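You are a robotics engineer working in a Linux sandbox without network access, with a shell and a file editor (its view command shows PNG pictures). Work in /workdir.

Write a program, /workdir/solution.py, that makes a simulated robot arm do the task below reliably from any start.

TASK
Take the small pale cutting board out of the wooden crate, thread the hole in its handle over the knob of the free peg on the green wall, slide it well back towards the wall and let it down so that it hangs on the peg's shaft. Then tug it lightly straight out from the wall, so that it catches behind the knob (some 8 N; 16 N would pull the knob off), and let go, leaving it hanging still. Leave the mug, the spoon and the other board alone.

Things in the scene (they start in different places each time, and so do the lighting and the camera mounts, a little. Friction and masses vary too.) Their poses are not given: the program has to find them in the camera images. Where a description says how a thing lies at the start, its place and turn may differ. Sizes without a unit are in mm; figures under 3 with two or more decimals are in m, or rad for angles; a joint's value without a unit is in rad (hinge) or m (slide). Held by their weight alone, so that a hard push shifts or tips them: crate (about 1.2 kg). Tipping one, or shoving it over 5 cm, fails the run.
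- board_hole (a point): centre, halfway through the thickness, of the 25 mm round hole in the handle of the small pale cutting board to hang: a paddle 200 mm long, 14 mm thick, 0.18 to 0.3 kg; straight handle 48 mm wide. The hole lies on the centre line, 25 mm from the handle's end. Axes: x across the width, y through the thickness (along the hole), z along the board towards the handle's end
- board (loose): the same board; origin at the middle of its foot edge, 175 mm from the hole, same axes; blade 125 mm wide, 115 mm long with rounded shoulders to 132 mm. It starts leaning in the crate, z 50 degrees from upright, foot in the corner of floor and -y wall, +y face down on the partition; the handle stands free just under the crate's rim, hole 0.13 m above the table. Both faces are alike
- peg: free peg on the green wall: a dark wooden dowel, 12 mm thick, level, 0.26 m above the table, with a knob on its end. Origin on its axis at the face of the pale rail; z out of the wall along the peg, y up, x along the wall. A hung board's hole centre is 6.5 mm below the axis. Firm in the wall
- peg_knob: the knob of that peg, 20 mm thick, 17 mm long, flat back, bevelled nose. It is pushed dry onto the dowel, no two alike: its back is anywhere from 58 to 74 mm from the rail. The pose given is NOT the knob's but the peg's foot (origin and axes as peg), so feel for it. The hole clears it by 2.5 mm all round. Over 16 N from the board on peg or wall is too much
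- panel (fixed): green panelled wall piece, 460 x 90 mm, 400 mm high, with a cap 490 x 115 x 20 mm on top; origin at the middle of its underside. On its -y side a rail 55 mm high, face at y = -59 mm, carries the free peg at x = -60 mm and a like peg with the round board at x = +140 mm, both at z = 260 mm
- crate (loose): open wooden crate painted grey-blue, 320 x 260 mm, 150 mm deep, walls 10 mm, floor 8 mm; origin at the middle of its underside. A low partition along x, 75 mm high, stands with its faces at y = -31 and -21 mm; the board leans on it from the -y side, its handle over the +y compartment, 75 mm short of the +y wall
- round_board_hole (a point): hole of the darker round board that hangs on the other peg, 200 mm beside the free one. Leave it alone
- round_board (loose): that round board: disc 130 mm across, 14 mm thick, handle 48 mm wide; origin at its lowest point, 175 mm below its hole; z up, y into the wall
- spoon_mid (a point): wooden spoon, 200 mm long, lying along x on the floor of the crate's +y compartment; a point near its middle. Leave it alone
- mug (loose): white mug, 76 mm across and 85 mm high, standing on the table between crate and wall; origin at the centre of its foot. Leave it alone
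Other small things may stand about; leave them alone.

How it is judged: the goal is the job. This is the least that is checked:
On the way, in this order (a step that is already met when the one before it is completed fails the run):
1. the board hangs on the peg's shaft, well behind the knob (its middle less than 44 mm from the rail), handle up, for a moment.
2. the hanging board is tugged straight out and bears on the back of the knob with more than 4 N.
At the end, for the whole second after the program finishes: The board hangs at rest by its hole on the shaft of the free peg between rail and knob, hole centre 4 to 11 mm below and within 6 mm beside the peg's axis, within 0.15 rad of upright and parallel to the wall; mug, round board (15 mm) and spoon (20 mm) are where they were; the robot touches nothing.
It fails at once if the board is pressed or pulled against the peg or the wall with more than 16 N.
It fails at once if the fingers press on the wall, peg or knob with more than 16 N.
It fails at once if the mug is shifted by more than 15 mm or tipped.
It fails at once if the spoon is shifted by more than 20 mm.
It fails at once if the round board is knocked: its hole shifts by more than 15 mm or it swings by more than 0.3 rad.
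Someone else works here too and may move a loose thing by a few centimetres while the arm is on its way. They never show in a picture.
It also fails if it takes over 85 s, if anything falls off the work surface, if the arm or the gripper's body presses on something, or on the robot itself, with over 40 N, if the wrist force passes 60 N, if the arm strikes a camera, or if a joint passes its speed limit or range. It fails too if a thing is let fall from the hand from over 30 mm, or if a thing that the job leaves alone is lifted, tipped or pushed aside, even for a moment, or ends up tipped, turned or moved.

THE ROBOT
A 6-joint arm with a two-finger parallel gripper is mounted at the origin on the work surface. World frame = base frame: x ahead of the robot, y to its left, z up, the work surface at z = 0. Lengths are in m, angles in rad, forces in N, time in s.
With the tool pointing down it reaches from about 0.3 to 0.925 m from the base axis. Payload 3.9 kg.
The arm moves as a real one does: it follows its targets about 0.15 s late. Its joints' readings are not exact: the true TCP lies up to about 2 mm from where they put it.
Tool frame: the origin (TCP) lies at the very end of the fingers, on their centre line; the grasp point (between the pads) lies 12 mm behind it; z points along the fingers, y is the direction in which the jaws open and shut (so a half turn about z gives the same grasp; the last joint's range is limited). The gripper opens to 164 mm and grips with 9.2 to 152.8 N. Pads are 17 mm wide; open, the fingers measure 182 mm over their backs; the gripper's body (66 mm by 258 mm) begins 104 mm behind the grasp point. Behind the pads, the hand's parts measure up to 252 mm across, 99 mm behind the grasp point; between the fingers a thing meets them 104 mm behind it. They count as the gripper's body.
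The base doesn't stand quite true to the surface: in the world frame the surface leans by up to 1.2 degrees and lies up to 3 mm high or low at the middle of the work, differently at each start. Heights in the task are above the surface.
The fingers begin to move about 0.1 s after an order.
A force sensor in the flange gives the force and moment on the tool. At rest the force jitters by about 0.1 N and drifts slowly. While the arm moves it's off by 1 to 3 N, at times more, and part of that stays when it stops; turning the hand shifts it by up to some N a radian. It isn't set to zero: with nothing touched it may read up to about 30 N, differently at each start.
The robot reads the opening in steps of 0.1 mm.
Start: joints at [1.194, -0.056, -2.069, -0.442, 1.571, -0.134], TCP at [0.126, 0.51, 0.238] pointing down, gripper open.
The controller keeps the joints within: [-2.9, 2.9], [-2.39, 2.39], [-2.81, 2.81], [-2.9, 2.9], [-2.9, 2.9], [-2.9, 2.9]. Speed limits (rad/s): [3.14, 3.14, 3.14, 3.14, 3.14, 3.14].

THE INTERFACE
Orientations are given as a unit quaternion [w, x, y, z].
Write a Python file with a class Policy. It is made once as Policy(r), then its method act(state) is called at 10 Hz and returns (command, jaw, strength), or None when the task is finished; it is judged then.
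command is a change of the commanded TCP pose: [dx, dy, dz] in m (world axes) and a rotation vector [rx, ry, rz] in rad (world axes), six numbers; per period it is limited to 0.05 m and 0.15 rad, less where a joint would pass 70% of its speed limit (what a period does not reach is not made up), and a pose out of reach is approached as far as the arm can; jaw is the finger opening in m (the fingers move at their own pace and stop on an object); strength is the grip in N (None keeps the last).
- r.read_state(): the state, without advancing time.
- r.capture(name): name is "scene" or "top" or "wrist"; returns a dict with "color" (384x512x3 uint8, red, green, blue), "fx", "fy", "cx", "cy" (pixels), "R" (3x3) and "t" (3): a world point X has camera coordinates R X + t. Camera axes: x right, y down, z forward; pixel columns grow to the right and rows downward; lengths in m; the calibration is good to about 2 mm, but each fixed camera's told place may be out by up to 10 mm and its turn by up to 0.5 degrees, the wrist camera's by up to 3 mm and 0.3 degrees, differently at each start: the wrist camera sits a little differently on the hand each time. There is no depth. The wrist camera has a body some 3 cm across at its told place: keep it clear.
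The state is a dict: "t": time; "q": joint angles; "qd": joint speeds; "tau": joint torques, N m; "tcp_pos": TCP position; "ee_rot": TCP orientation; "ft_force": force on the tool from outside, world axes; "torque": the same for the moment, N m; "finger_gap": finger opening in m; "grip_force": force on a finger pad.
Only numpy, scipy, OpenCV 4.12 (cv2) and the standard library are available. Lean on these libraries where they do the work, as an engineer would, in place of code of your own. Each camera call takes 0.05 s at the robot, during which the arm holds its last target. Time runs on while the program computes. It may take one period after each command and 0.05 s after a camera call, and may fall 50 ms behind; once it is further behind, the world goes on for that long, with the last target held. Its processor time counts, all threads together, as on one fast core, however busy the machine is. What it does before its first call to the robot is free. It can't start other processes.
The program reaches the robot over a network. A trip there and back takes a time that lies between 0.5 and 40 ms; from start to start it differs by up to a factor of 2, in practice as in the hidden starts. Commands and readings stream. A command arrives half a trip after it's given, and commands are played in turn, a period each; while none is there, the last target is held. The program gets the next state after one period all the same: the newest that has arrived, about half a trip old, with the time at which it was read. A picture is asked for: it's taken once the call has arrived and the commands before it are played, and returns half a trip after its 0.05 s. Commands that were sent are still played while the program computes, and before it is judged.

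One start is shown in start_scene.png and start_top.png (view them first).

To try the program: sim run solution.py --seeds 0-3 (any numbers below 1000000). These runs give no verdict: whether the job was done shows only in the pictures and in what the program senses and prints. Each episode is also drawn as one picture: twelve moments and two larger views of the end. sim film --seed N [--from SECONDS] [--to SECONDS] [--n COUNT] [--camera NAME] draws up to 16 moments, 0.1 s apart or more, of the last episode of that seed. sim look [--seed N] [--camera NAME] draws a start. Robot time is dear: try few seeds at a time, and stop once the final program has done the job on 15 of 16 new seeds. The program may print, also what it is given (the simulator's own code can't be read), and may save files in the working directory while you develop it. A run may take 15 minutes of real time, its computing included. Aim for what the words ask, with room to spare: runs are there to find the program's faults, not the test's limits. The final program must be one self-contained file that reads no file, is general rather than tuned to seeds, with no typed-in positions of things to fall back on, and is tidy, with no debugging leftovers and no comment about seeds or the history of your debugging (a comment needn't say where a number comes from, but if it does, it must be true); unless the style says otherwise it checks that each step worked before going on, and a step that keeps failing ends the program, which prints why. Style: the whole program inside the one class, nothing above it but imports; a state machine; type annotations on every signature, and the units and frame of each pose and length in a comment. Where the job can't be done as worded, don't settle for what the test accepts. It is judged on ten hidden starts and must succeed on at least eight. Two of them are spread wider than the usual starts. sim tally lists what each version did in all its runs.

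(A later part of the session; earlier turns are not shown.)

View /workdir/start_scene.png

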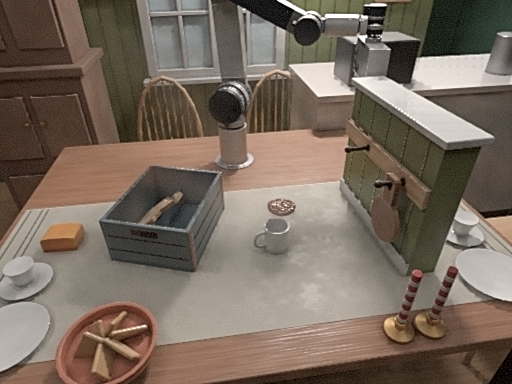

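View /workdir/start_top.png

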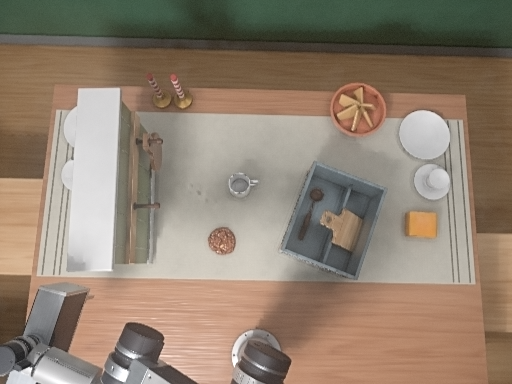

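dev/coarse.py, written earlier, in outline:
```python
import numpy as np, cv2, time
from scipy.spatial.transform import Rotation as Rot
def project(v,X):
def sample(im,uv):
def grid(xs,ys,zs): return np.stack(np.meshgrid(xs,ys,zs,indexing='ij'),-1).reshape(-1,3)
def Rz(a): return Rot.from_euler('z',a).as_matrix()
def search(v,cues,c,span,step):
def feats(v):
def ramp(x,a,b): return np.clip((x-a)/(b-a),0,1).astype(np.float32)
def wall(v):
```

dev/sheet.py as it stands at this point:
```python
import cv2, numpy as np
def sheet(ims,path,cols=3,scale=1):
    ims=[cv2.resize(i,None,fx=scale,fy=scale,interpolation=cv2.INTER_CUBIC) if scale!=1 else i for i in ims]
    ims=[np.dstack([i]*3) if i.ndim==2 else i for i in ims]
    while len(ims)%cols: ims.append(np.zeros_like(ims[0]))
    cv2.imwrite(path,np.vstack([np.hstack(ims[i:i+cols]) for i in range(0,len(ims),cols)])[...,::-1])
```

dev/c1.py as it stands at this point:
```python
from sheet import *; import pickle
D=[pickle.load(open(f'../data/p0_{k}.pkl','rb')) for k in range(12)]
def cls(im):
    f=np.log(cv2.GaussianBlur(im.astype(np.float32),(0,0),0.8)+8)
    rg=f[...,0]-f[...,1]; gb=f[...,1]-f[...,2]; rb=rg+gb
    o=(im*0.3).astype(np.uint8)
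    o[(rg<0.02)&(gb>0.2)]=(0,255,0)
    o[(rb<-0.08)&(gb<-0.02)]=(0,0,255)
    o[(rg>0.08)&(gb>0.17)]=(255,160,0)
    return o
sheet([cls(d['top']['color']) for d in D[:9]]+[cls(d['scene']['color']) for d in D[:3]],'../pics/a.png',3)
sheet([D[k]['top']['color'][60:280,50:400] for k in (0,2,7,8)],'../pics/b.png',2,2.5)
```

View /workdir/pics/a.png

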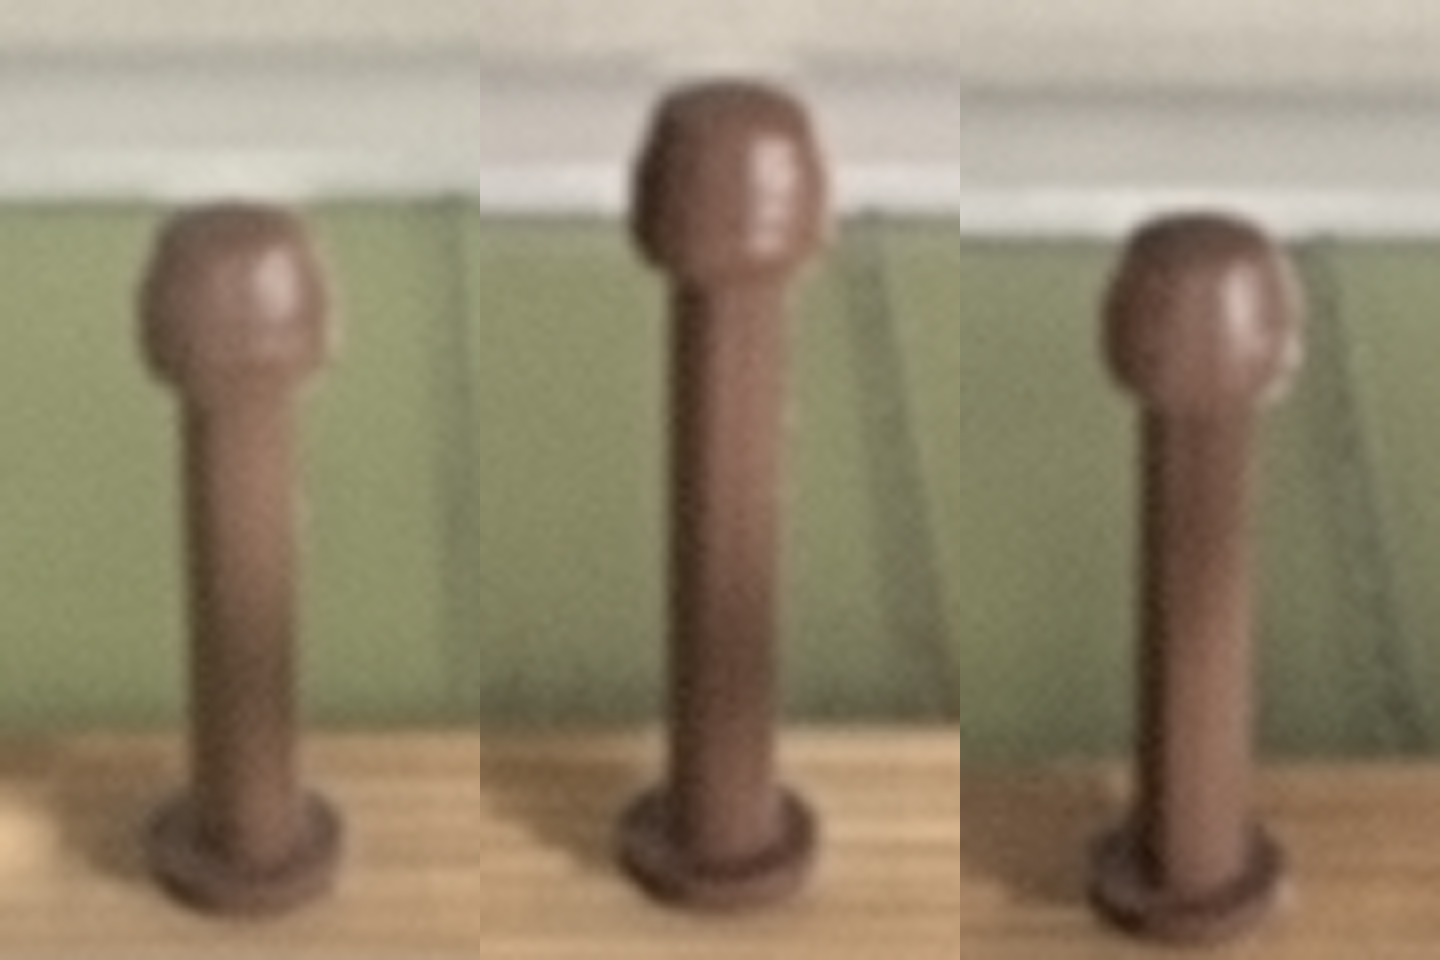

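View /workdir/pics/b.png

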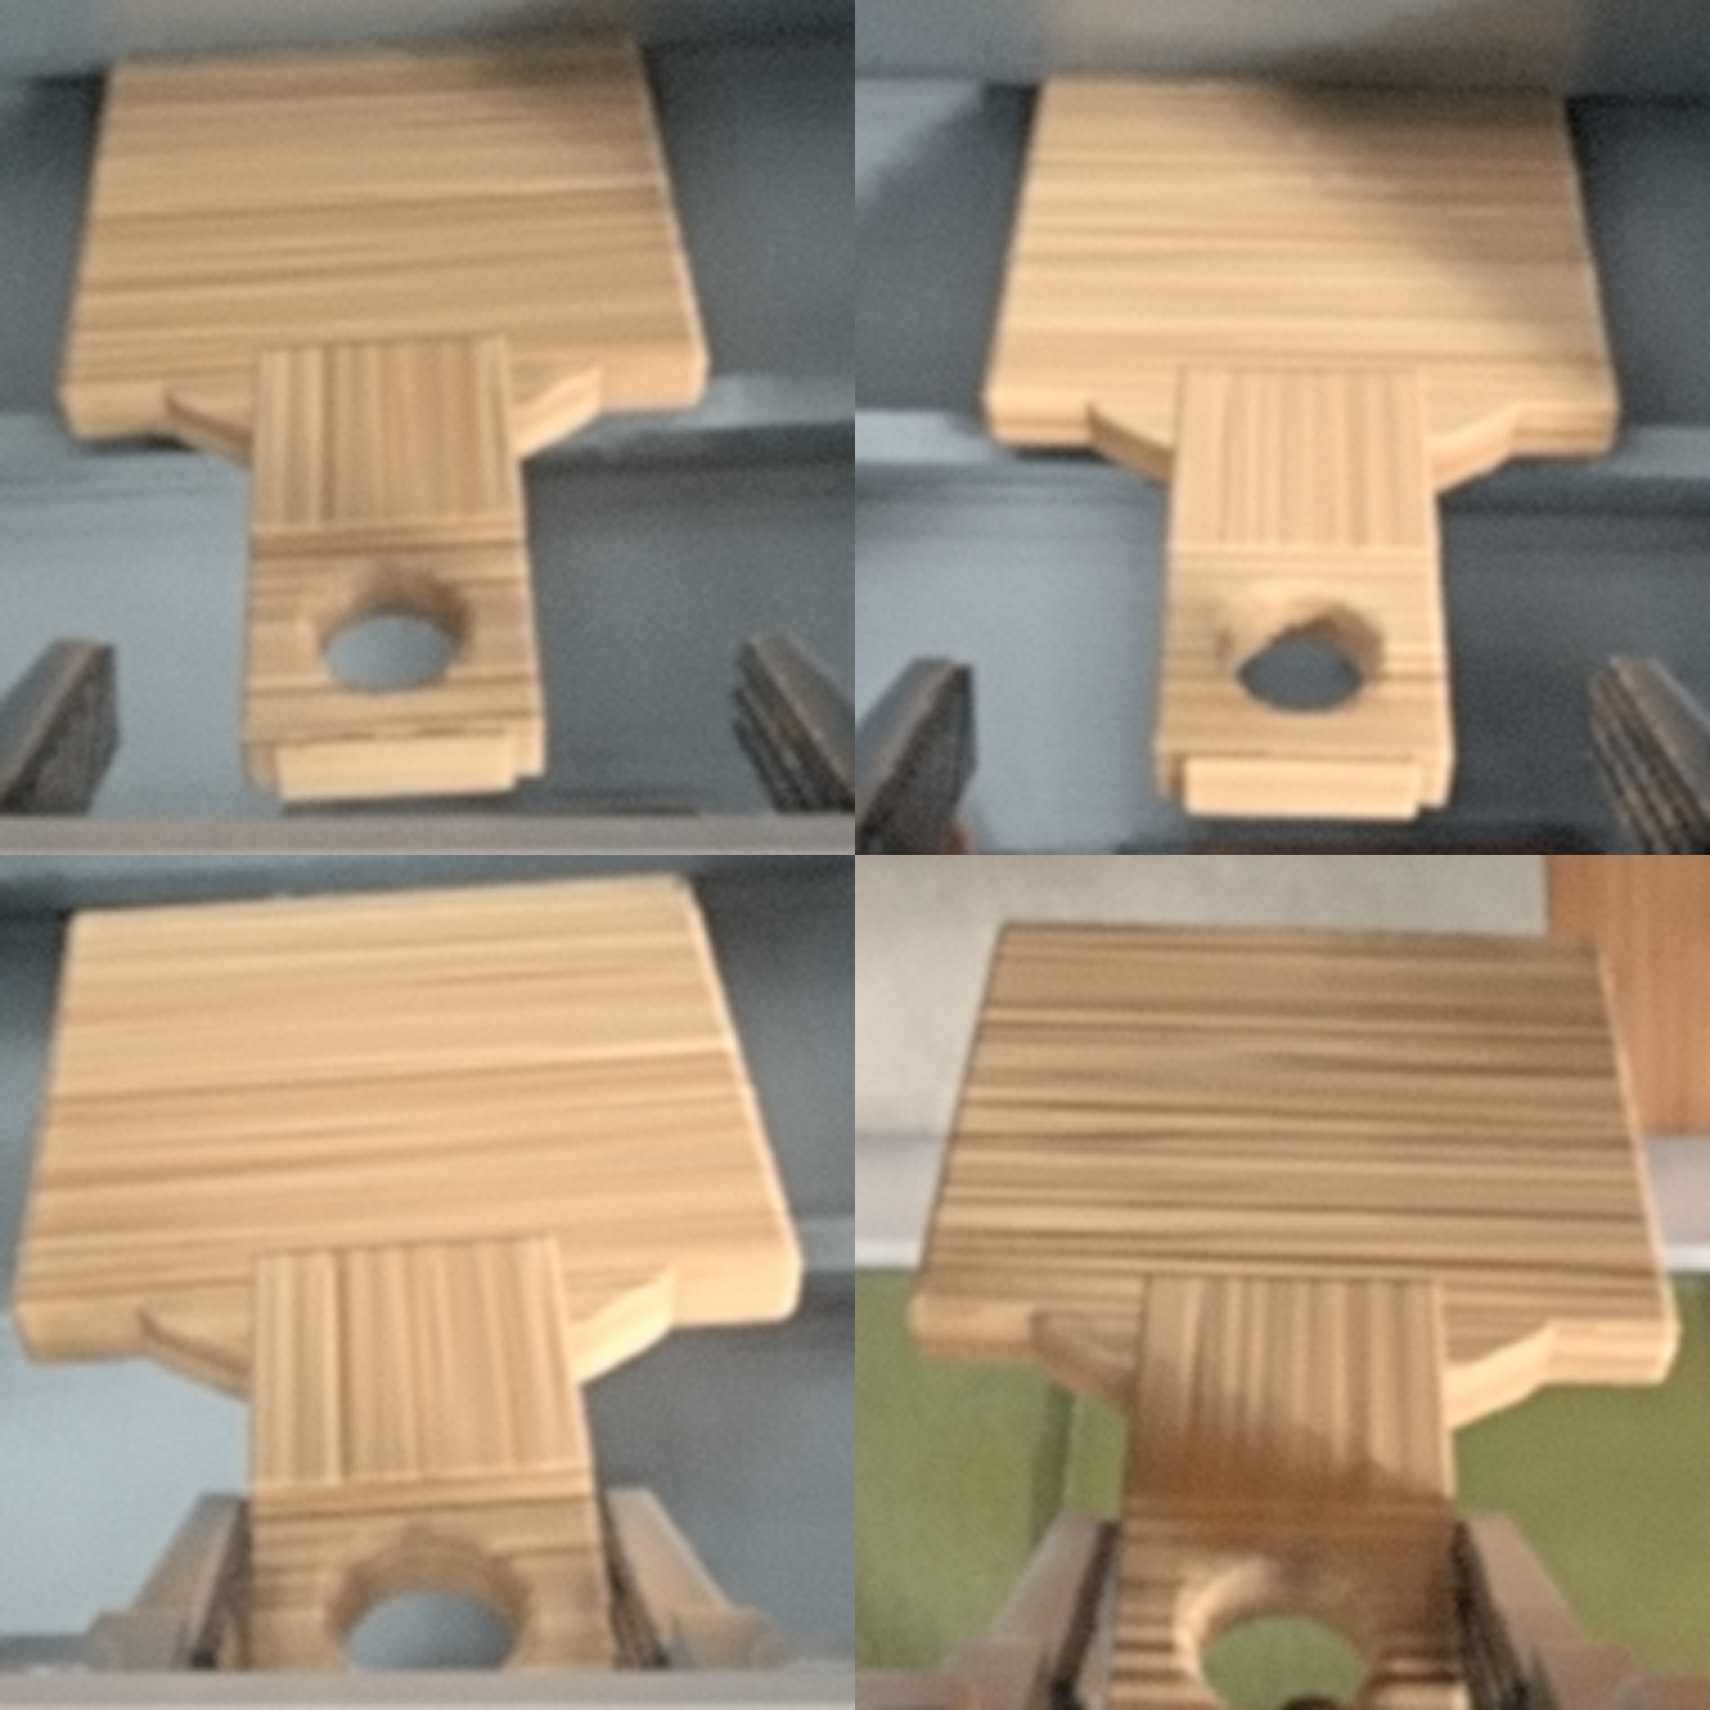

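```bash
cd /workdir/dev; cat > fine.py <<'E'
from coarse import *
from scipy.optimize import least_squares
import pickle,sys
from sheet import sheet
def rings(prof,n=24,cz=0.):
    a=ls(0,2*np.pi,n,endpoint=False)
    return np.vstack([np.c_[r*np.cos(a),np.full(n,y),cz+r*np.sin(a)] for y,r in prof])
def box(hx,hy,z0,z1,b):
    return np.vstack([grid([-hx+i,hx-i],[-hy+j,hy-j],[z0+k,z1-k]) for i,j,k in b*(1-np.eye(3))])
PAR=dict(bev=.0012,hb=.001,hy=.0065,hr=.0125,kn=.007,kr=.007,cr=.011,ct=.004,lw=.35)
def board_model():
    return dict(solids=[box(.0625,.007,-.175,-.06,PAR['bev']),rings([(-.006,.0625),(.006,.0625)],48,-.1055)*1,box(.024,.007,-.07,.021,PAR['hb']),box(.018,.007,0,.025,PAR['hb'])],
      holes=[rings([(y,PAR['hr'])],32) for y in(-PAR['hy'],PAR['hy'])])
def peg_model(back):
    return dict(solids=[rings([(-back,.01),(-back-PAR['kn'],.01),(-back-.017,PAR['kr'])]),rings([(0,.006),(-back,.006)]),rings([(0,PAR['cr']),(-PAR['ct'],PAR['cr'])])],holes=[])
def outline(v,model,p,R,gap=2.5):
    out=[]
    def hull(P):
        uv=project(v,P@R.T+p).astype(np.float32); i=cv2.convexHull(uv,returnPoints=False)[:,0]; return P[i],uv[i]
    groups=[([hull(P) for P in model['solids']],1),([hull(P) for P in model['holes']],-1)]
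    k=0
    for hs,sign in groups:
        for j,(P,uv) in enumerate(hs):
            P=np.vstack([P,P[:1]]); uv=np.vstack([uv,uv[:1]]); d=np.diff(uv,axis=0); L=np.linalg.norm(d,axis=1); s=np.r_[0,np.cumsum(L)]
            t=np.arange(gap/2,s[-1],gap); e=np.searchsorted(s,t)-1; f=((t-s[e])/L[e])[:,None]
            X=P[e]*(1-f)+P[e+1]*f; n=np.c_[d[e,1],-d[e,0]]/L[e,None]; q=project(v,X@R.T+p)
            keep=(q[:,1]<v['cy']+.18*v['fy'])&(q[:,1]>5)&(q[:,0]>5)&(q[:,0]<506)
            for m,(_,o) in enumerate(hs):
                if m!=j: keep&=np.array([sign*cv2.pointPolygonTest(o,(float(a),float(b)),True) for a,b in q])<-2
            out.append((X[keep],sign*n[keep],np.full(keep.sum(),k)));k+=1
    return [np.concatenate(a) for a in zip(*out)]
def lab(v):
    if 'lab' not in v or v.get('lw')!=PAR['lw']:
        v['lw']=PAR['lw']
        v['lab']=cv2.cvtColor(cv2.GaussianBlur(v['color'].astype(np.float32)/255,(0,0),.7),cv2.COLOR_RGB2Lab)*np.float32([PAR['lw'],1,1])
    return v['lab']
def edges(v,q,n,reach):
    s=np.arange(-reach-1.5,reach+1.6,.5)
    prof=sample(lab(v),q[:,None]+n[:,None]*s[:,None])
    d=prof[:,-3:].mean(1)-prof[:,:3].mean(1); c=np.linalg.norm(d,axis=1)+1e-6
    f=np.einsum('nsk,nk->ns',prof,d/c[:,None]); g=f[:,4:]-f[:,:-4]
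    i=g[:,1:-1].argmax(1)+1; r=np.arange(len(q)); a,b,cc=g[r,i-1],g[r,i],g[r,i+1]
    off=s[i+2]+.5*np.clip(.5*(a-cc)/np.minimum(a-2*b+cc,-1e-6),-1,1)
    return off,np.clip((b-2)/4,0,1)
def fit(views,mk,p,R,back,sig,reaches=(5,3,2.5,2.5)):
    x=np.zeros(7); sig=np.array(sig)
    def pose(x): return p+R@x[:3],R@Rot.from_rotvec(x[3:6]).as_matrix()
    for reach in reaches:
        pp,RR=pose(x); obs=[]; m=mk(back+x[6]); x6=x[6]
        for v in views:
            X,n,k=outline(v,m,pp,RR); q=project(v,X@RR.T+pp); off,w=edges(v,q,n,reach)
            obs.append((v,X,n,k,q+n*off[:,None],w))
        def res(x,raw=False):
            pp,RR=pose(x)
            r=[(np.sum((project(v,(X-np.outer(k==0,[0,x[6]-x6,0]))@RR.T+pp)-t)*n,1))*(1 if raw else w) for v,X,n,k,t,w in obs]
            return r if raw else np.concatenate(r+[x/sig])
        x=least_squares(res,x,loss='cauchy',f_scale=.25*reach,x_scale=[1e-3]*3+[.01]*3+[1e-3],max_nfev=12).x
    return *pose(x),back+x[6],obs,res(x,True)
def draw(o,r,cen,half=95,sc=4):
    v,X,n,k,t,w=o; im=cv2.resize(v['color'],None,fx=sc,fy=sc,interpolation=cv2.INTER_CUBIC)
    for a,b,ww in zip(t,t+n*r[:,None],w):
        cv2.circle(im,tuple(((b+.5)*sc).astype(int)),1,(0,0,255),-1)
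        if ww>.3: cv2.circle(im,tuple(((a+.5)*sc).astype(int)),1,(255,0,0),-1)
    x,y=[int(np.clip(c,half,l-half))*sc for c,l in zip(cen,(512,384))]
    return im[y-half*sc:y+half*sc,x-half*sc:x+half*sc]
def search3(v,cues,p,R,spans,steps):
    pl=p+grid(*[np.arange(-a,a+1e-6,b) for a,b in zip(spans,steps)])@R.T
    s=sum(sample(im,project(v,pl[:,None]+P@R.T)).mean(1) for im,P in cues)
    return s.max(),pl[s.argmax()]
def find_peg(v,p,R):
    L=lab(v); a=L[...,1]
    red=ramp(a,-3,6); dark=ramp(cv2.morphologyEx(L[...,0],cv2.MORPH_BLACKHAT,np.ones((31,31),np.uint8))/PAR['lw'],0,20)
    ys=ls(-.04,-.072,5)
    cues=[(red,grid([-.004,.004],ys,[0])),(1-red,grid([-.014,.014],ys,[0])),(dark,grid([-.008,0,.008],[-.002],[-.006,0,.006])),(1-dark,np.array([[-.015,0,0],[.015,0,0],[0,0,.016],[-.011,0,.012],[.011,0,.012]]))]
    return search3(v,cues,p,R,[.04,.04,0],[.001,.001,1])
if __name__=='__main__':
  np.set_printoptions(precision=2,suppress=True,linewidth=170)
  ims=[];ims2=[]
  for k in range(3):
    D=pickle.load(open(f'../data/p2_{k}.pkl','rb')); V=D['views']; w=D['w']; W=Rz(w[2]); peg=np.r_[w[:2],0]+W@[-.06,-.059,.26]
    t=time.process_time()
    s,p=find_peg(V[0],peg,W); print(s,(p-peg)*1e3)
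    p,R,back,obs,r=fit(V[:1],peg_model,p,W,.066,[.01,.01,.003,.01,.01,.02,.01],(8,5,3))
    p0=p
    for vs in (V[:3],V[1:3],V[:4],[V[0],V[3]]):
        p,R,b,obs,r=fit(vs,peg_model,p0,W,back,[.02,.02,.02,.01,.01,.03,.02],(8,5,3,2.5))
        print('peg',(p-peg)@W*1e3,np.degrees(Rot.from_matrix(W.T@R).as_rotvec()),round(b*1e3,1),'knob',(p+R@[0,-b-.007,0]-peg)@W*1e3,[np.median(abs(a)).round(2) for a in r],[np.median(np.concatenate([a[o[3]==j] for a,o in zip(r,obs)])).round(2) for j in range(3)])
        if len(vs)==4: ims+=[draw(o,a,o[4].mean(0),60,4) for o,a in zip(obs,r)]
    print(time.process_time()-t)
    b=D['b']; B=Rz(b[2])@LEAN; h=np.r_[b[:2],.126]; p,R=h,B
    mk=lambda _:board_model()
    for i in range(4,12):
        v=V[i]
        if i>7: p=v['p']+v['Rt']@pt; R=v['Rt']@Rt
        p,R,_,obs,r=fit([v],mk,p,R,0,[.02]*3+[.1]*3+[1e-9],(12,8,5,3,2.5,2.5) if i in(4,7) else (5,3,2.5,2.5))
        pt=v['Rt'].T@(p-v['p']); Rt=v['Rt'].T@R
        print(v['tag'],(p-h)*1e3,np.degrees(Rot.from_matrix(B.T@R).as_rotvec()),'tool',pt*1e3,np.degrees(Rot.from_matrix(Rt).as_rotvec()),np.median(abs(r[0])).round(2),np.array([np.median(r[0][obs[0][3]==j]) if (obs[0][3]==j).any() else 0 for j in range(6)]))
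        if i in (5,8,11): ims2.append(draw(obs[0],r[0],(256,165),95,3))
  sheet(ims,'../pics/a.png',4); sheet(ims2,'../pics/b.png',3)
E
python3 fine.py
```

View /workdir/pics/a.png

View /workdir/pics/b.png

```text
3.7601938 [9.15 5.41 0.  ]
peg [7.52 3.05 1.34] [-0.28  0.    0.28] 56.6 knob [  7.83 -60.5    1.65] [np.float64(0.35), np.float64(0.5), np.float64(0.59)] [np.float64(0.31), np.float64(0.46), np.float64(0.29)]
peg [7.64 2.97 1.36] [-0.4 -0.   0.2] 56.8 knob [  7.87 -60.82   1.8 ] [np.float64(0.43), np.float64(0.61)] [np.float64(0.5), np.float64(0.54), np.float64(0.36)]
peg [7.44 2.86 1.32] [-0.71  0.02  0.25] 57.1 knob [  7.72 -61.27   2.11] [np.float64(0.45), np.float64(0.43), np.float64(0.65), np.float64(0.43)] [np.float64(0.5), np.float64(0.45), np.float64(0.27)]
peg [7.31 2.27 2.06] [-0.12  0.01  0.3 ] 56.6 knob [  7.64 -61.36   2.19] [np.float64(0.46), np.float64(0.48)] [np.float64(0.4), np.float64(0.44), np.float64(0.27)]
0.953331038
b0 [5.22 3.94 3.96] [ 0.49 -1.92  2.69] tool [ -5.7   -5.94 117.46] [ 104.81 -111.05  -34.5 ] 0.3 [ 0.23  0.72 -0.18 -0.16  0.6   0.42]
b1 [5.5  3.58 3.21] [ 0.52 -1.89  2.7 ] tool [-5.39 -6.02 38.5 ] [ 104.89 -111.04  -34.38] 0.33 [ 0.28  0.99 -0.25 -0.23  1.03  0.69]
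b2 [5.97 2.49 2.09] [ 0.82 -1.83  2.25] tool [ -4.54  -6.28 -20.39] [ 105.5  -110.84  -34.27] 0.25 [ 0.07  0.32 -0.01  0.   -0.49 -0.51]
b3 [0.06 1.22 2.41] [ 0.66 -2.88  2.54] tool [ -4.84  -0.16 -20.92] [ 105.07 -111.61  -35.41] 0.3 [ 0.05  0.49 -0.13  0.   -0.05 -0.57]
b4 [-4.82 15.48 44.5 ] [ 0.82 -2.8   2.1 ] tool [ -4.82  -0.14 -20.38] [ 105.7  -111.31  -35.39] 0.3 [ 0.03  0.51 -0.21  0.   -0.61 -0.9 ]
b5 [ -0.25   0.63 240.68] [ 1.04 -2.9   2.18] tool [ -4.74   0.05 -19.54] [ 105.77 -111.59  -35.27] 0.29 [ 0.    0.6  -0.12  0.   -0.17 -1.46]
h0 [-20.52 235.45 241.77] [ 48.85   8.5  -25.69] tool [ -5.33  -0.18 -17.6 ] [ 105.3  -111.42  -35.71] 0.29 [ 0.01  0.16 -0.59  0.    0.86 -1.76]
h1 [-18.95 243.74 142.88] [ 48.63   8.49 -25.61] tool [ -5.8   -0.31 -15.96] [ 105.07 -111.33  -35.94] 0.28 [ 0.04  0.06 -0.35  0.    0.15 -1.63]
3.6875324 [-4.54  8.91  0.  ]
peg [-5.86  1.27  3.97] [ 0.04 -0.01 -0.29] 68.9 knob [ -6.25 -74.61   3.92] [np.float64(0.47), np.float64(0.63), np.float64(0.76)] [np.float64(0.6), np.float64(0.32), np.float64(0.62)]
peg [-5.64  1.05  4.  ] [-0.06 -0.01 -0.38] 69.3 knob [ -6.15 -75.28   4.08] [np.float64(0.53), np.float64(0.8)] [np.float64(0.67), np.float64(0.44), np.float64(0.54)]
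peg [-5.72  1.01  3.89] [ 0.06 -0.03 -0.31] 68.4 knob [ -6.13 -74.34   3.81] [np.float64(0.56), np.float64(0.68), np.float64(0.76), np.float64(0.52)] [np.float64(0.58), np.float64(0.5), np.float64(0.45)]
peg [-5.81  2.07  2.65] [-0.03 -0.01 -0.25] 68.7 knob [ -6.14 -73.65   2.68] [np.float64(0.54), np.float64(0.46)] [np.float64(0.48), np.float64(0.48), np.float64(0.35)]
0.5842986899999998
b0 [-3.49  6.39  0.09] [ 1.36  0.65 -0.53] tool [-10.75   3.73 120.18] [ 108.65 -107.31  -32.14] 0.35 [ 0.31  0.47 -0.39 -0.36 -0.02  0.1 ]
b1 [-3.18  6.08 -1.84] [ 1.25  0.66 -0.56] tool [-10.87   3.45  42.27] [ 108.67 -107.19  -32.2 ] 0.36 [ 0.3   0.82 -0.44 -0.17  0.25  0.31]
b2 [-2.95  5.08 -3.7 ] [ 1.41  0.69 -0.9 ] tool [-10.38   3.08 -15.97] [ 109.1  -107.    -32.19] 0.29 [ 0.1   0.51 -0.32  0.    1.25 -0.76]
b3 [ 0.44  5.54 -4.21] [ 1.3   1.5  -0.89] tool [-10.91  -0.4  -15.73] [ 108.99 -106.4   -31.44] 0.29 [ 0.14  0.44 -0.11  0.    1.25 -0.95]
b4 [ 0.3  20.83 38.48] [ 1.38  1.61 -0.95] tool [-10.84  -0.33 -15.74] [ 109.08 -106.34  -31.31] 0.28 [-0.    0.63 -0.16  0.    1.22 -1.12]
b5 [  0.33   5.59 235.08] [ 1.55  1.65 -0.76] tool [-10.93  -0.37 -15.39] [ 109.02 -106.57  -31.06] 0.28 [ 0.05  0.72 -0.17  0.    1.32 -1.08]
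h0 [-143.49  329.57  242.8 ] [51.16  5.99 -9.52] tool [-11.1    0.02 -14.9 ] [ 108.94 -106.37  -31.55] 0.29 [ 0.02  0.28  0.25  0.    2.71 -0.95]
h1 [-142.06  337.01  144.54] [51.09  6.05 -9.54] tool [-11.28  -0.16 -14.21] [ 108.93 -106.25  -31.61] 0.29 [ 0.05  0.22  0.17  0.    1.29 -1.  ]
3.6614807 [-0.52 13.99  0.  ]
peg [ 0.44  7.45 -0.47] [-0.59 -0.01 -1.37] 60.8 knob [ -1.18 -60.38   0.23] [np.float64(0.48), np.float64(0.51), np.float64(0.4)] [np.float64(0.63), np.float64(0.15), np.float64(0.27)]
peg [ 0.48  7.16 -0.39] [-0.68 -0.01 -1.33] 61.0 knob [ -1.1  -60.81   0.41] [np.float64(0.53), np.float64(0.41)] [np.float64(0.45), np.float64(0.23), np.float64(0.32)]
peg [ 0.11  8.93 -0.89] [-0.14 -0.05 -1.09] 60.5 knob [ -1.18 -58.6   -0.72] [np.float64(0.38), np.float64(0.84), np.float64(0.53), np.float64(0.56)] [np.float64(0.31), np.float64(0.27), np.float64(0.38)]
peg [-0.22 11.14 -3.27] [-0.05 -0.02 -0.78] 61.2 knob [ -1.15 -57.05  -3.22] [np.float64(0.45), np.float64(0.39)] [np.float64(0.33), np.float64(0.3), np.float64(0.3)]
0.5657609219999999
b0 [ 4.74 14.66  1.33] [ 1.26  0.27 -2.85] tool [-18.51  -3.57 117.15] [ 111.04 -105.52  -33.36] 0.32 [ 0.27  1.02 -0.39 -0.18  0.06 -0.24]
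b1 [ 4.65 13.5  -0.74] [ 1.37  0.2  -2.27] tool [-17.82  -3.5   39.6 ] [ 110.55 -106.16  -33.11] 0.41 [ 0.25  0.64 -0.42  0.    1.42 -0.64]
b2 [ 4.66 12.75 -2.77] [ 1.32  0.23 -2.05] tool [-17.6   -3.68 -18.56] [ 110.27 -106.28  -33.08] 0.29 [ 0.16  0.1  -0.37  0.    0.   -1.39]
b3 [ 1.53 13.63 -3.46] [ 1.1  -0.4  -2.17] tool [-18.31  -0.44 -18.12] [ 110.26 -106.42  -33.99] 0.32 [ 0.02  0.2   0.29  0.    0.   -1.3 ]
b4 [ 2.43 28.84 38.82] [ 3.44 -0.31 -1.74] tool [-18.42  -0.67 -17.82] [ 111.34 -108.19  -31.81] 0.27 [-0.02  0.37  0.16  0.    0.   -1.16]
b5 [  1.15  13.02 236.58] [ 4.04 -0.42 -1.94] tool [-17.61  -0.38 -18.42] [ 111.96 -108.47  -31.45] 0.26 [-0.02  0.25  0.5   0.    0.   -1.76]
h0 [-19.84 311.64 248.17] [50.52 -2.19  2.95] tool [-19.69  -0.28 -14.86] [ 109.88 -106.36  -34.76] 0.3 [-0.02  0.21  0.41  0.    0.   -1.04]
h1 [-20.01 319.55 149.57] [50.41 -2.15  2.93] tool [-19.93  -0.41 -13.9 ] [ 109.83 -106.21  -34.88] 0.28 [ 0.02  0.17  0.41  0.    0.   -1.97]
```

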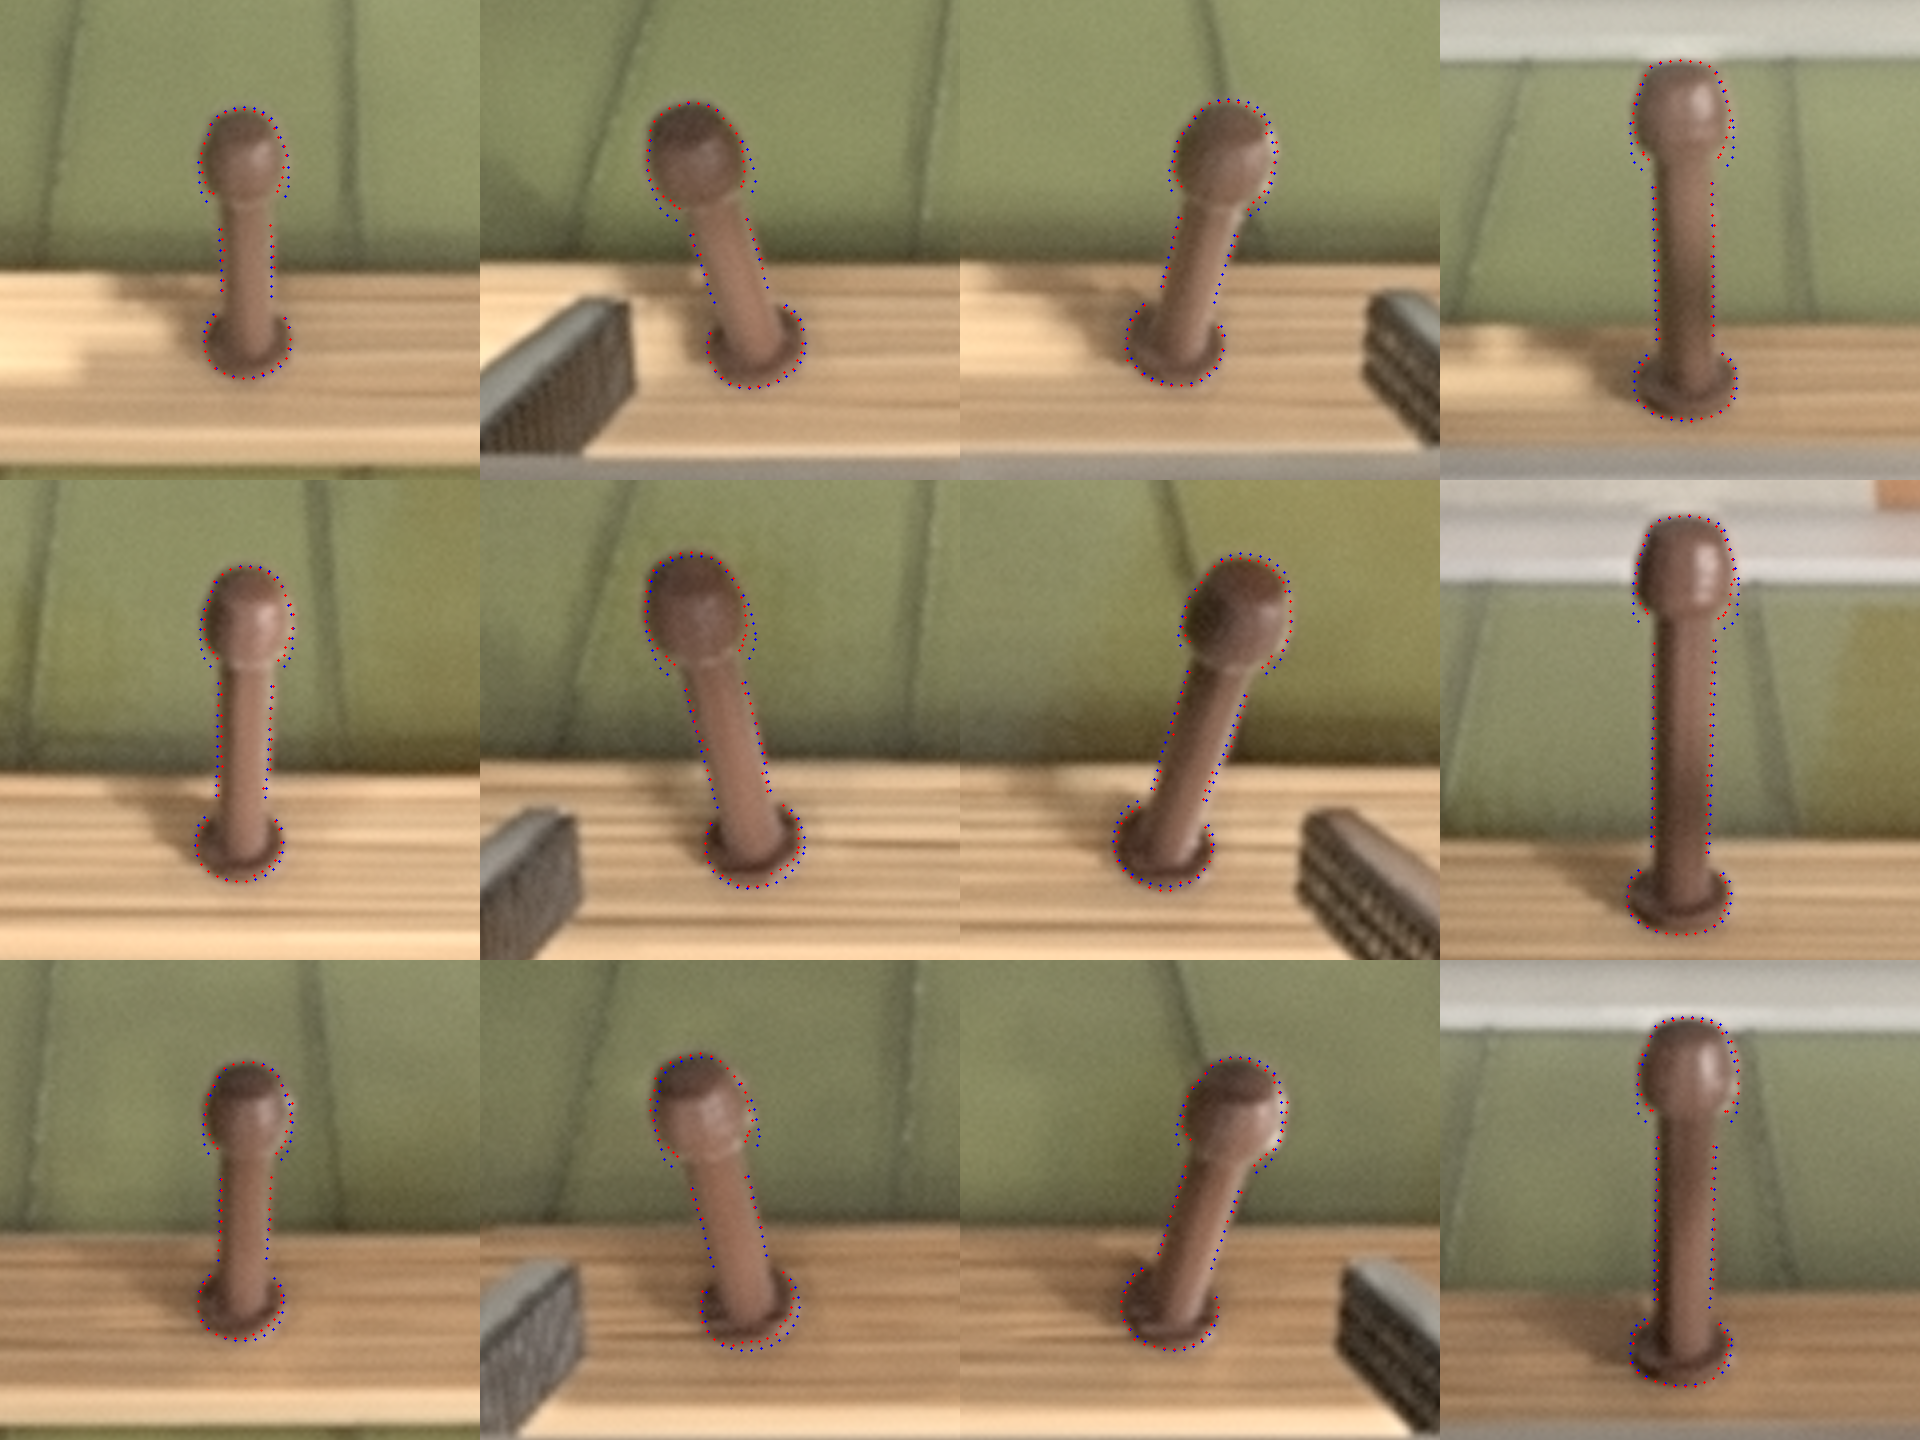

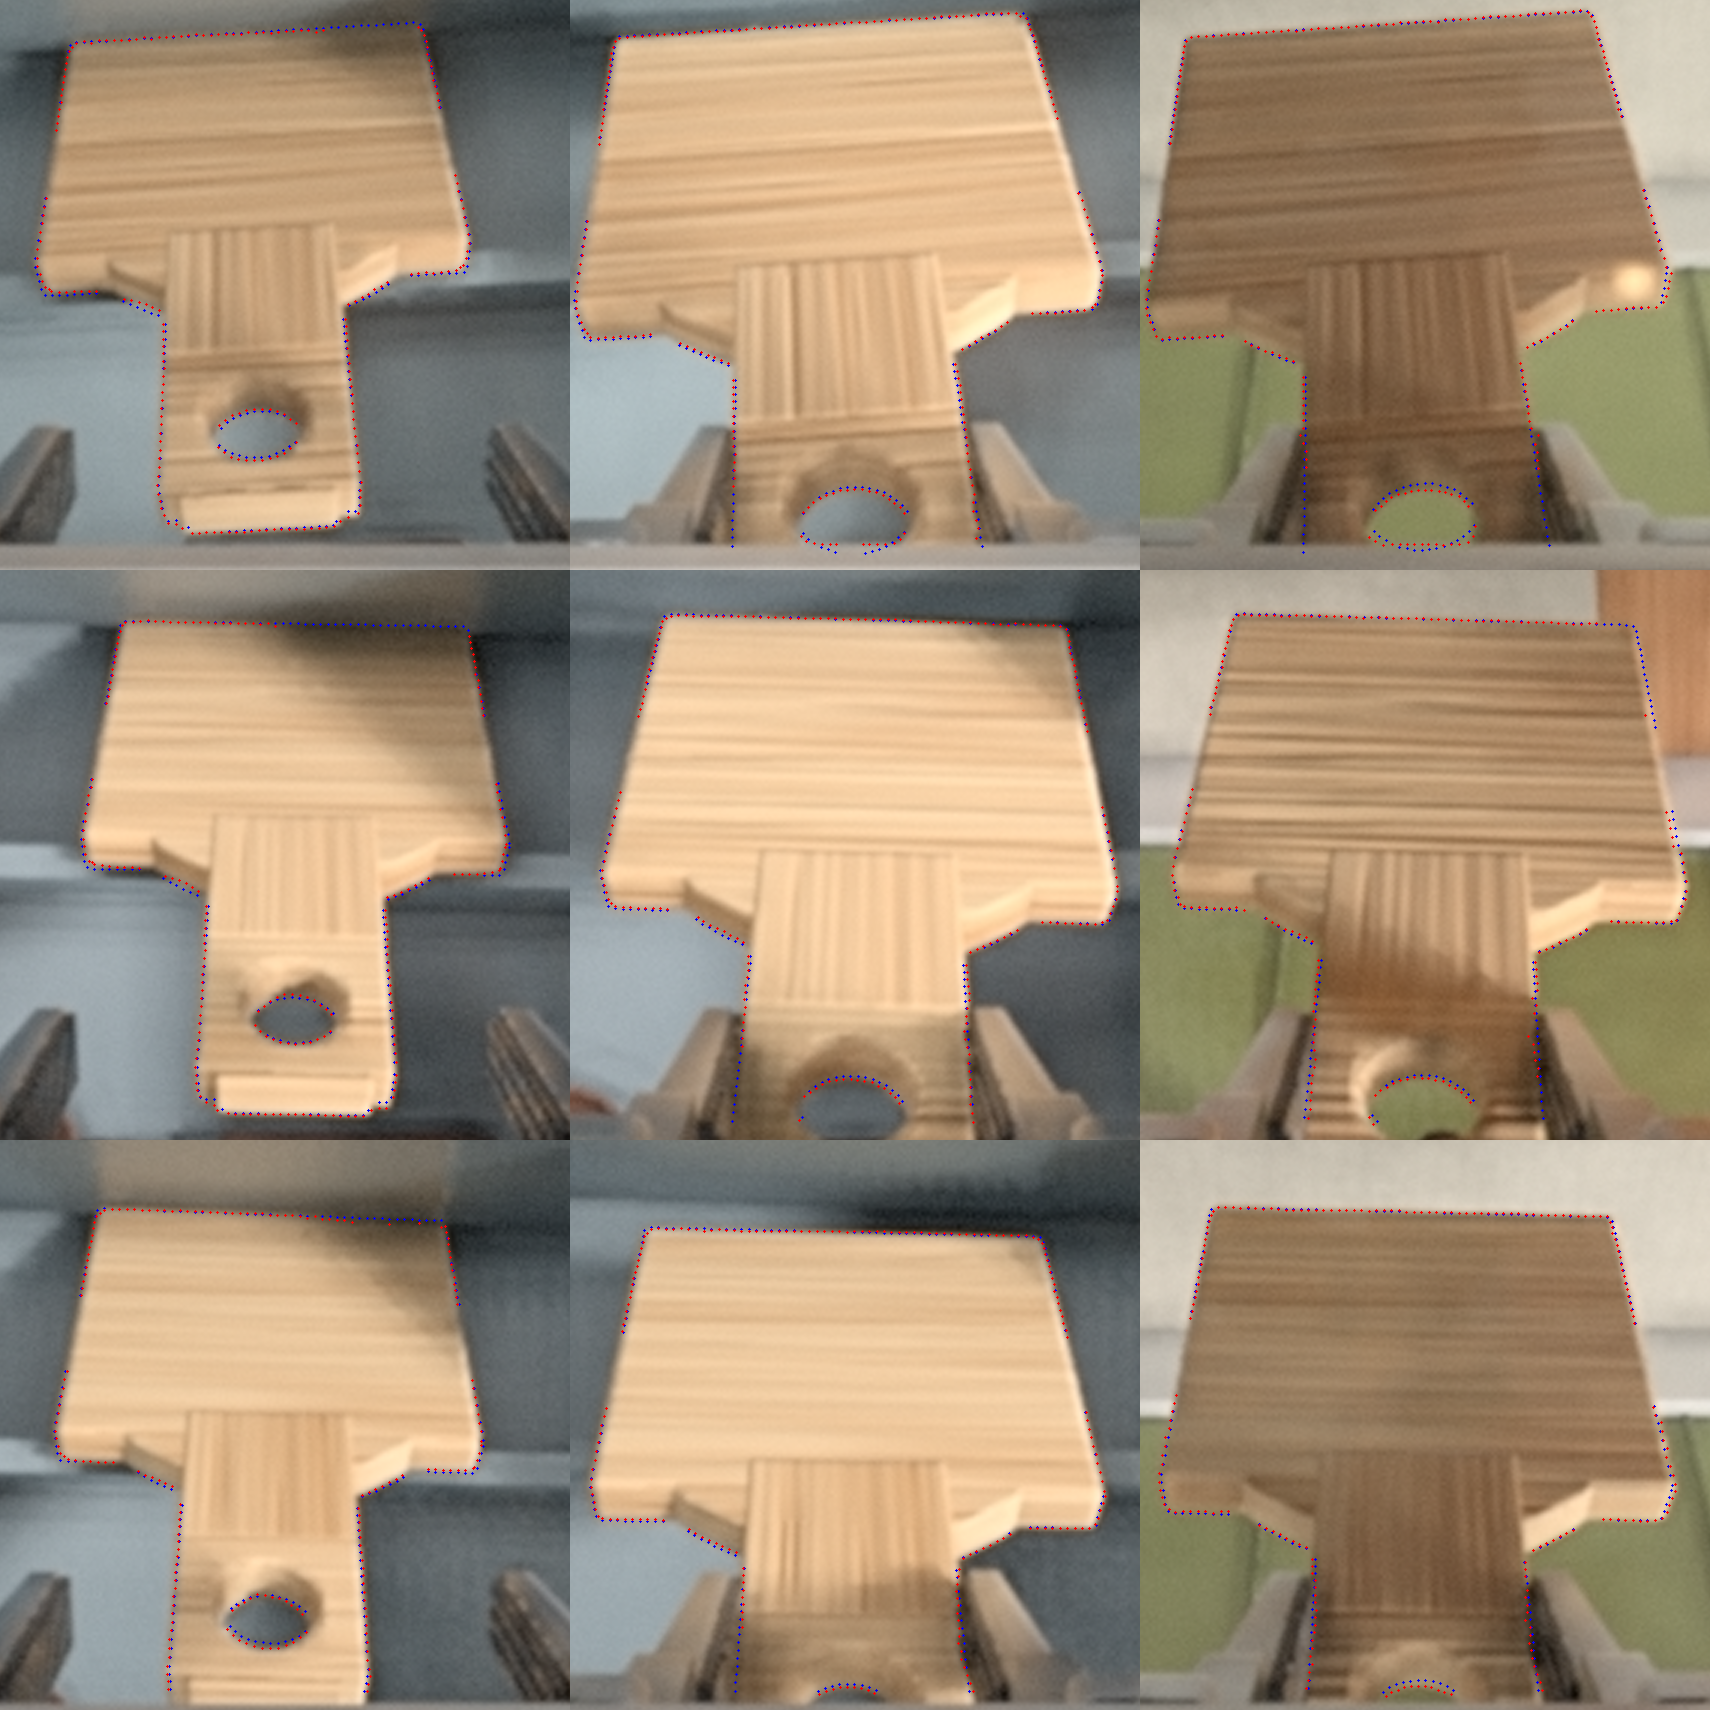

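```bash
cd /workdir/dev; cat > t2.py <<'E'
import fine
from fine import *
np.set_printoptions(precision=2,suppress=True,linewidth=170)
CF=dict(g=2.2,lw=.5,mode='peak',w=4)
def edges(v,q,n,reach):
    key=('lin',CF['g'])
    if key not in v: v[key]=cv2.GaussianBlur((v['color'].astype(np.float32)/255)**CF['g'],(0,0),.6)
    s=np.arange(-reach-1.5,reach+1.6,.5)
    prof=sample(v[key],q[:,None]+n[:,None]*s[:,None])
    prof=prof/(prof.mean((1,2),keepdims=True)+1e-3)/CF['g']
    prof=prof-(1-CF['lw'])*prof.mean(2,keepdims=True)
    d=prof[:,-3:].mean(1)-prof[:,:3].mean(1); c=np.linalg.norm(d,axis=1)+1e-6
    f=np.einsum('nsk,nk->ns',prof,d/c[:,None]); W=CF['w']; g=f[:,W:]-f[:,:-W]
    i=g[:,1:-1].argmax(1)+1; r=np.arange(len(q)); a,b,cc=g[r,i-1],g[r,i],g[r,i+1]
    off=s[i+W//2]+.5*np.clip(.5*(a-cc)/np.minimum(a-2*b+cc,-1e-6),-1,1)
    return off,np.clip((b-.03)/.07,0,1)
fine.edges=edges
DD=[pickle.load(open(f'../data/p2_{k}.pkl','rb')) for k in range(3)]
def run():
  for D in DD:
    V=D['views'];b=D['b']; B=Rz(b[2])@LEAN; h=np.r_[b[:2],.126]; p,R=h,B
    mk=lambda _:board_model(); o=[];rs=[]
    for i in range(4,12):
        v=V[i]
        if i>7: p=v['p']+v['Rt']@pt; R=v['Rt']@Rt
        p,R,_,obs,r=fit([v],mk,p,R,0,[.02]*3+[.1]*3+[1e-9],(12,8,5,3,2.5,2.5) if i in(4,7) else (5,3,2.5,2.5))
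        pt=v['Rt'].T@(p-v['p']); Rt=v['Rt'].T@R
        o.append((p-h)@v['Rt'][:,2] if i<7 else pt[2]); rs.append([np.median(r[0][obs[0][3]==j]) if (obs[0][3]==j).any() else np.nan for j in range(6)]+[np.median(abs(r[0]))])
    w=D['w']; W=Rz(w[2]); peg=np.r_[w[:2],0]+W@[-.06,-.059,.26]
    s,p=find_peg(V[0],peg,W)
    p0,R,back,obs,r=fit(V[:1],peg_model,p,W,.066,[.01,.01,.003,.01,.01,.02,.01],(8,5,3)); kk=[]
    for vs in (V[:3],V[1:3],V[:4],[V[0],V[3]]):
        p,R,b,obs,r=fit(vs,peg_model,p0,W,back,[.02,.02,.02,.01,.01,.03,.02],(8,5,3,2.5)); kk.append(((p+R@[0,-b-.007,0]-peg)@W*1e3)[2])
    print('  ',np.array(o)*1e3,np.nanmedian(rs,0),'peg',np.array(kk),np.array([np.median(np.concatenate([a[o[3]==j] for a,o in zip(r,obs)])) for j in range(3)]))
if __name__=='__main__':
  for g in (1,2.2,3):
    for lw in (.1,.4):
        CF.update(g=g,lw=lw); print(CF); run()
E
python3 t2.py 2>&1 | grep -v -i warn
```

```text
{'g': 1, 'lw': 0.1, 'mode': 'peak', 'w': 4}
   [ -3.85  -3.18  -2.3  -20.94 -20.13 -19.72 -18.26 -17.16] [ 0.07  0.46 -0.18 -0.2  -0.09 -0.79  0.27] peg [1.76 1.83 1.98 2.19] [0.47 0.22 0.27]
   [ -0.93   0.25   2.69 -15.51 -15.4  -14.83 -14.34 -13.43] [ 0.09  0.47  0.1  -0.22  1.43 -1.17  0.3 ] peg [4.13 4.4  3.86 3.11] [0.36 0.36 0.37]
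   [ -4.68  -2.88  -0.76 -18.07 -17.52 -18.13 -15.66 -14.82] [ 0.02  0.18  0.5  -0.09  0.46 -1.36  0.28] peg [ 0.04  0.11 -0.83 -3.08] [0.32 0.23 0.18]
{'g': 1, 'lw': 0.4, 'mode': 'peak', 'w': 4}
   [ -3.87  -3.45  -2.42 -20.53 -19.9  -19.01 -17.41 -15.85] [ 0.04  0.43 -0.08 -0.13 -0.03 -1.11  0.29] peg [1.55 1.96 2.1  1.4 ] [0.73 0.44 0.33]
   [  1.38   2.23   3.49 -14.79 -14.66 -13.79 -14.76 -10.3 ] [ 0.06  0.28 -0.22 -0.13  1.43 -0.7   0.3 ] peg [4.22 4.4  3.99 3.07] [0.37 0.47 0.35]
   [ -3.27  -2.4    0.5  -16.88 -16.51 -16.37 -14.96 -13.11] [ 0.01  0.12  0.12 -0.1   0.65 -1.39  0.28] peg [ 0.41  0.4  -0.64 -2.91] [0.04 0.08 0.36]
{'g': 2.2, 'lw': 0.1, 'mode': 'peak', 'w': 4}
   [  1.1    0.26  -0.92 -19.04 -18.24 -17.54 -18.48 -16.65] [ 0.11  0.21 -0.06 -0.01  0.29 -1.75  0.29] peg [1.57 1.63 1.78 2.14] [0.34 0.08 0.22]
   [  4.29   4.25   5.73 -13.01 -12.6  -12.21 -12.08 -10.04] [ 0.08  0.19  0.03 -0.15  2.71 -1.71  0.31] peg [4.21 4.28 4.1  4.02] [ 0.29 -0.01  0.25]
   [  2.12   1.77   1.81 -15.59 -14.88 -14.81 -17.77 -17.15] [ 0.03  0.23  0.17 -0.18  1.44 -1.12  0.31] peg [-0.01 -0.08 -0.23 -2.73] [ 0.06 -0.05  0.21]
{'g': 2.2, 'lw': 0.4, 'mode': 'peak', 'w': 4}
   [ -0.    -0.62  -1.9  -19.48 -18.39 -17.31 -18.21 -16.38] [ 0.04  0.23 -0.02 -0.03  0.15 -1.54  0.3 ] peg [1.6  1.6  1.82 1.77] [0.59 0.23 0.24]
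   [  5.46   3.63   5.35 -13.39 -12.91 -12.02 -12.85  -9.7 ] [ 0.09  0.25 -0.08 -0.1   2.6  -1.3   0.33] peg [4.22 4.3  3.91 3.61] [0.32 0.28 0.25]
   [  6.62   6.52   6.8  -16.05 -15.1  -14.38 -17.55 -14.12] [-0.02  0.03  0.19 -1.49 -2.83 -0.94  0.31] peg [ 0.23  0.15 -0.29 -2.89] [0.09 0.03 0.25]
{'g': 3, 'lw': 0.1, 'mode': 'peak', 'w': 4}
   [  3.21   1.34  -0.95 -18.54 -17.52 -16.64 -17.9  -18.9 ] [ 0.06  0.23 -0.01  0.01  1.02 -2.04  0.34] peg [1.54 1.61 1.73 2.41] [0.38 0.03 0.2 ]
   [  5.99   4.45   6.63 -13.95  -9.34  -6.19  -5.18  -4.29] [ 0.02  0.36  0.18 -0.17 -0.53 -0.08  0.59] peg [4.15 4.21 4.05 4.16] [ 0.29 -0.09  0.13]
   [  3.94   4.04   2.82 -14.84 -14.15 -14.12 -18.27 -17.94] [-0.    0.14  0.23 -0.94 -2.95 -1.17  0.31] peg [-0.06 -0.06  0.04 -2.36] [ 0.14 -0.1   0.05]
{'g': 3, 'lw': 0.4, 'mode': 'peak', 'w': 4}
   [  2.46   0.67  -1.86 -18.91 -17.66 -16.48 -18.36 -16.54] [ 0.03  0.26 -0.04 -0.    0.2  -1.52  0.32] peg [1.54 1.71 1.82 2.2 ] [0.53 0.12 0.2 ]
   [  7.56   5.07   6.29 -13.53  -9.76  -6.35  -4.25 -10.41] [-0.04  0.36  0.18 -0.15 -0.48 -0.11  0.6 ] peg [4.18 4.25 3.85 3.9 ] [0.28 0.16 0.12]
   [  9.02   9.     9.48 -15.12 -14.31 -13.79 -18.08 -14.49] [-0.03  0.1   0.03 -1.34 -2.94 -1.06  0.35] peg [ 0.06 -0.06 -0.18 -2.44] [ 0.08 -0.03  0.07]
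```

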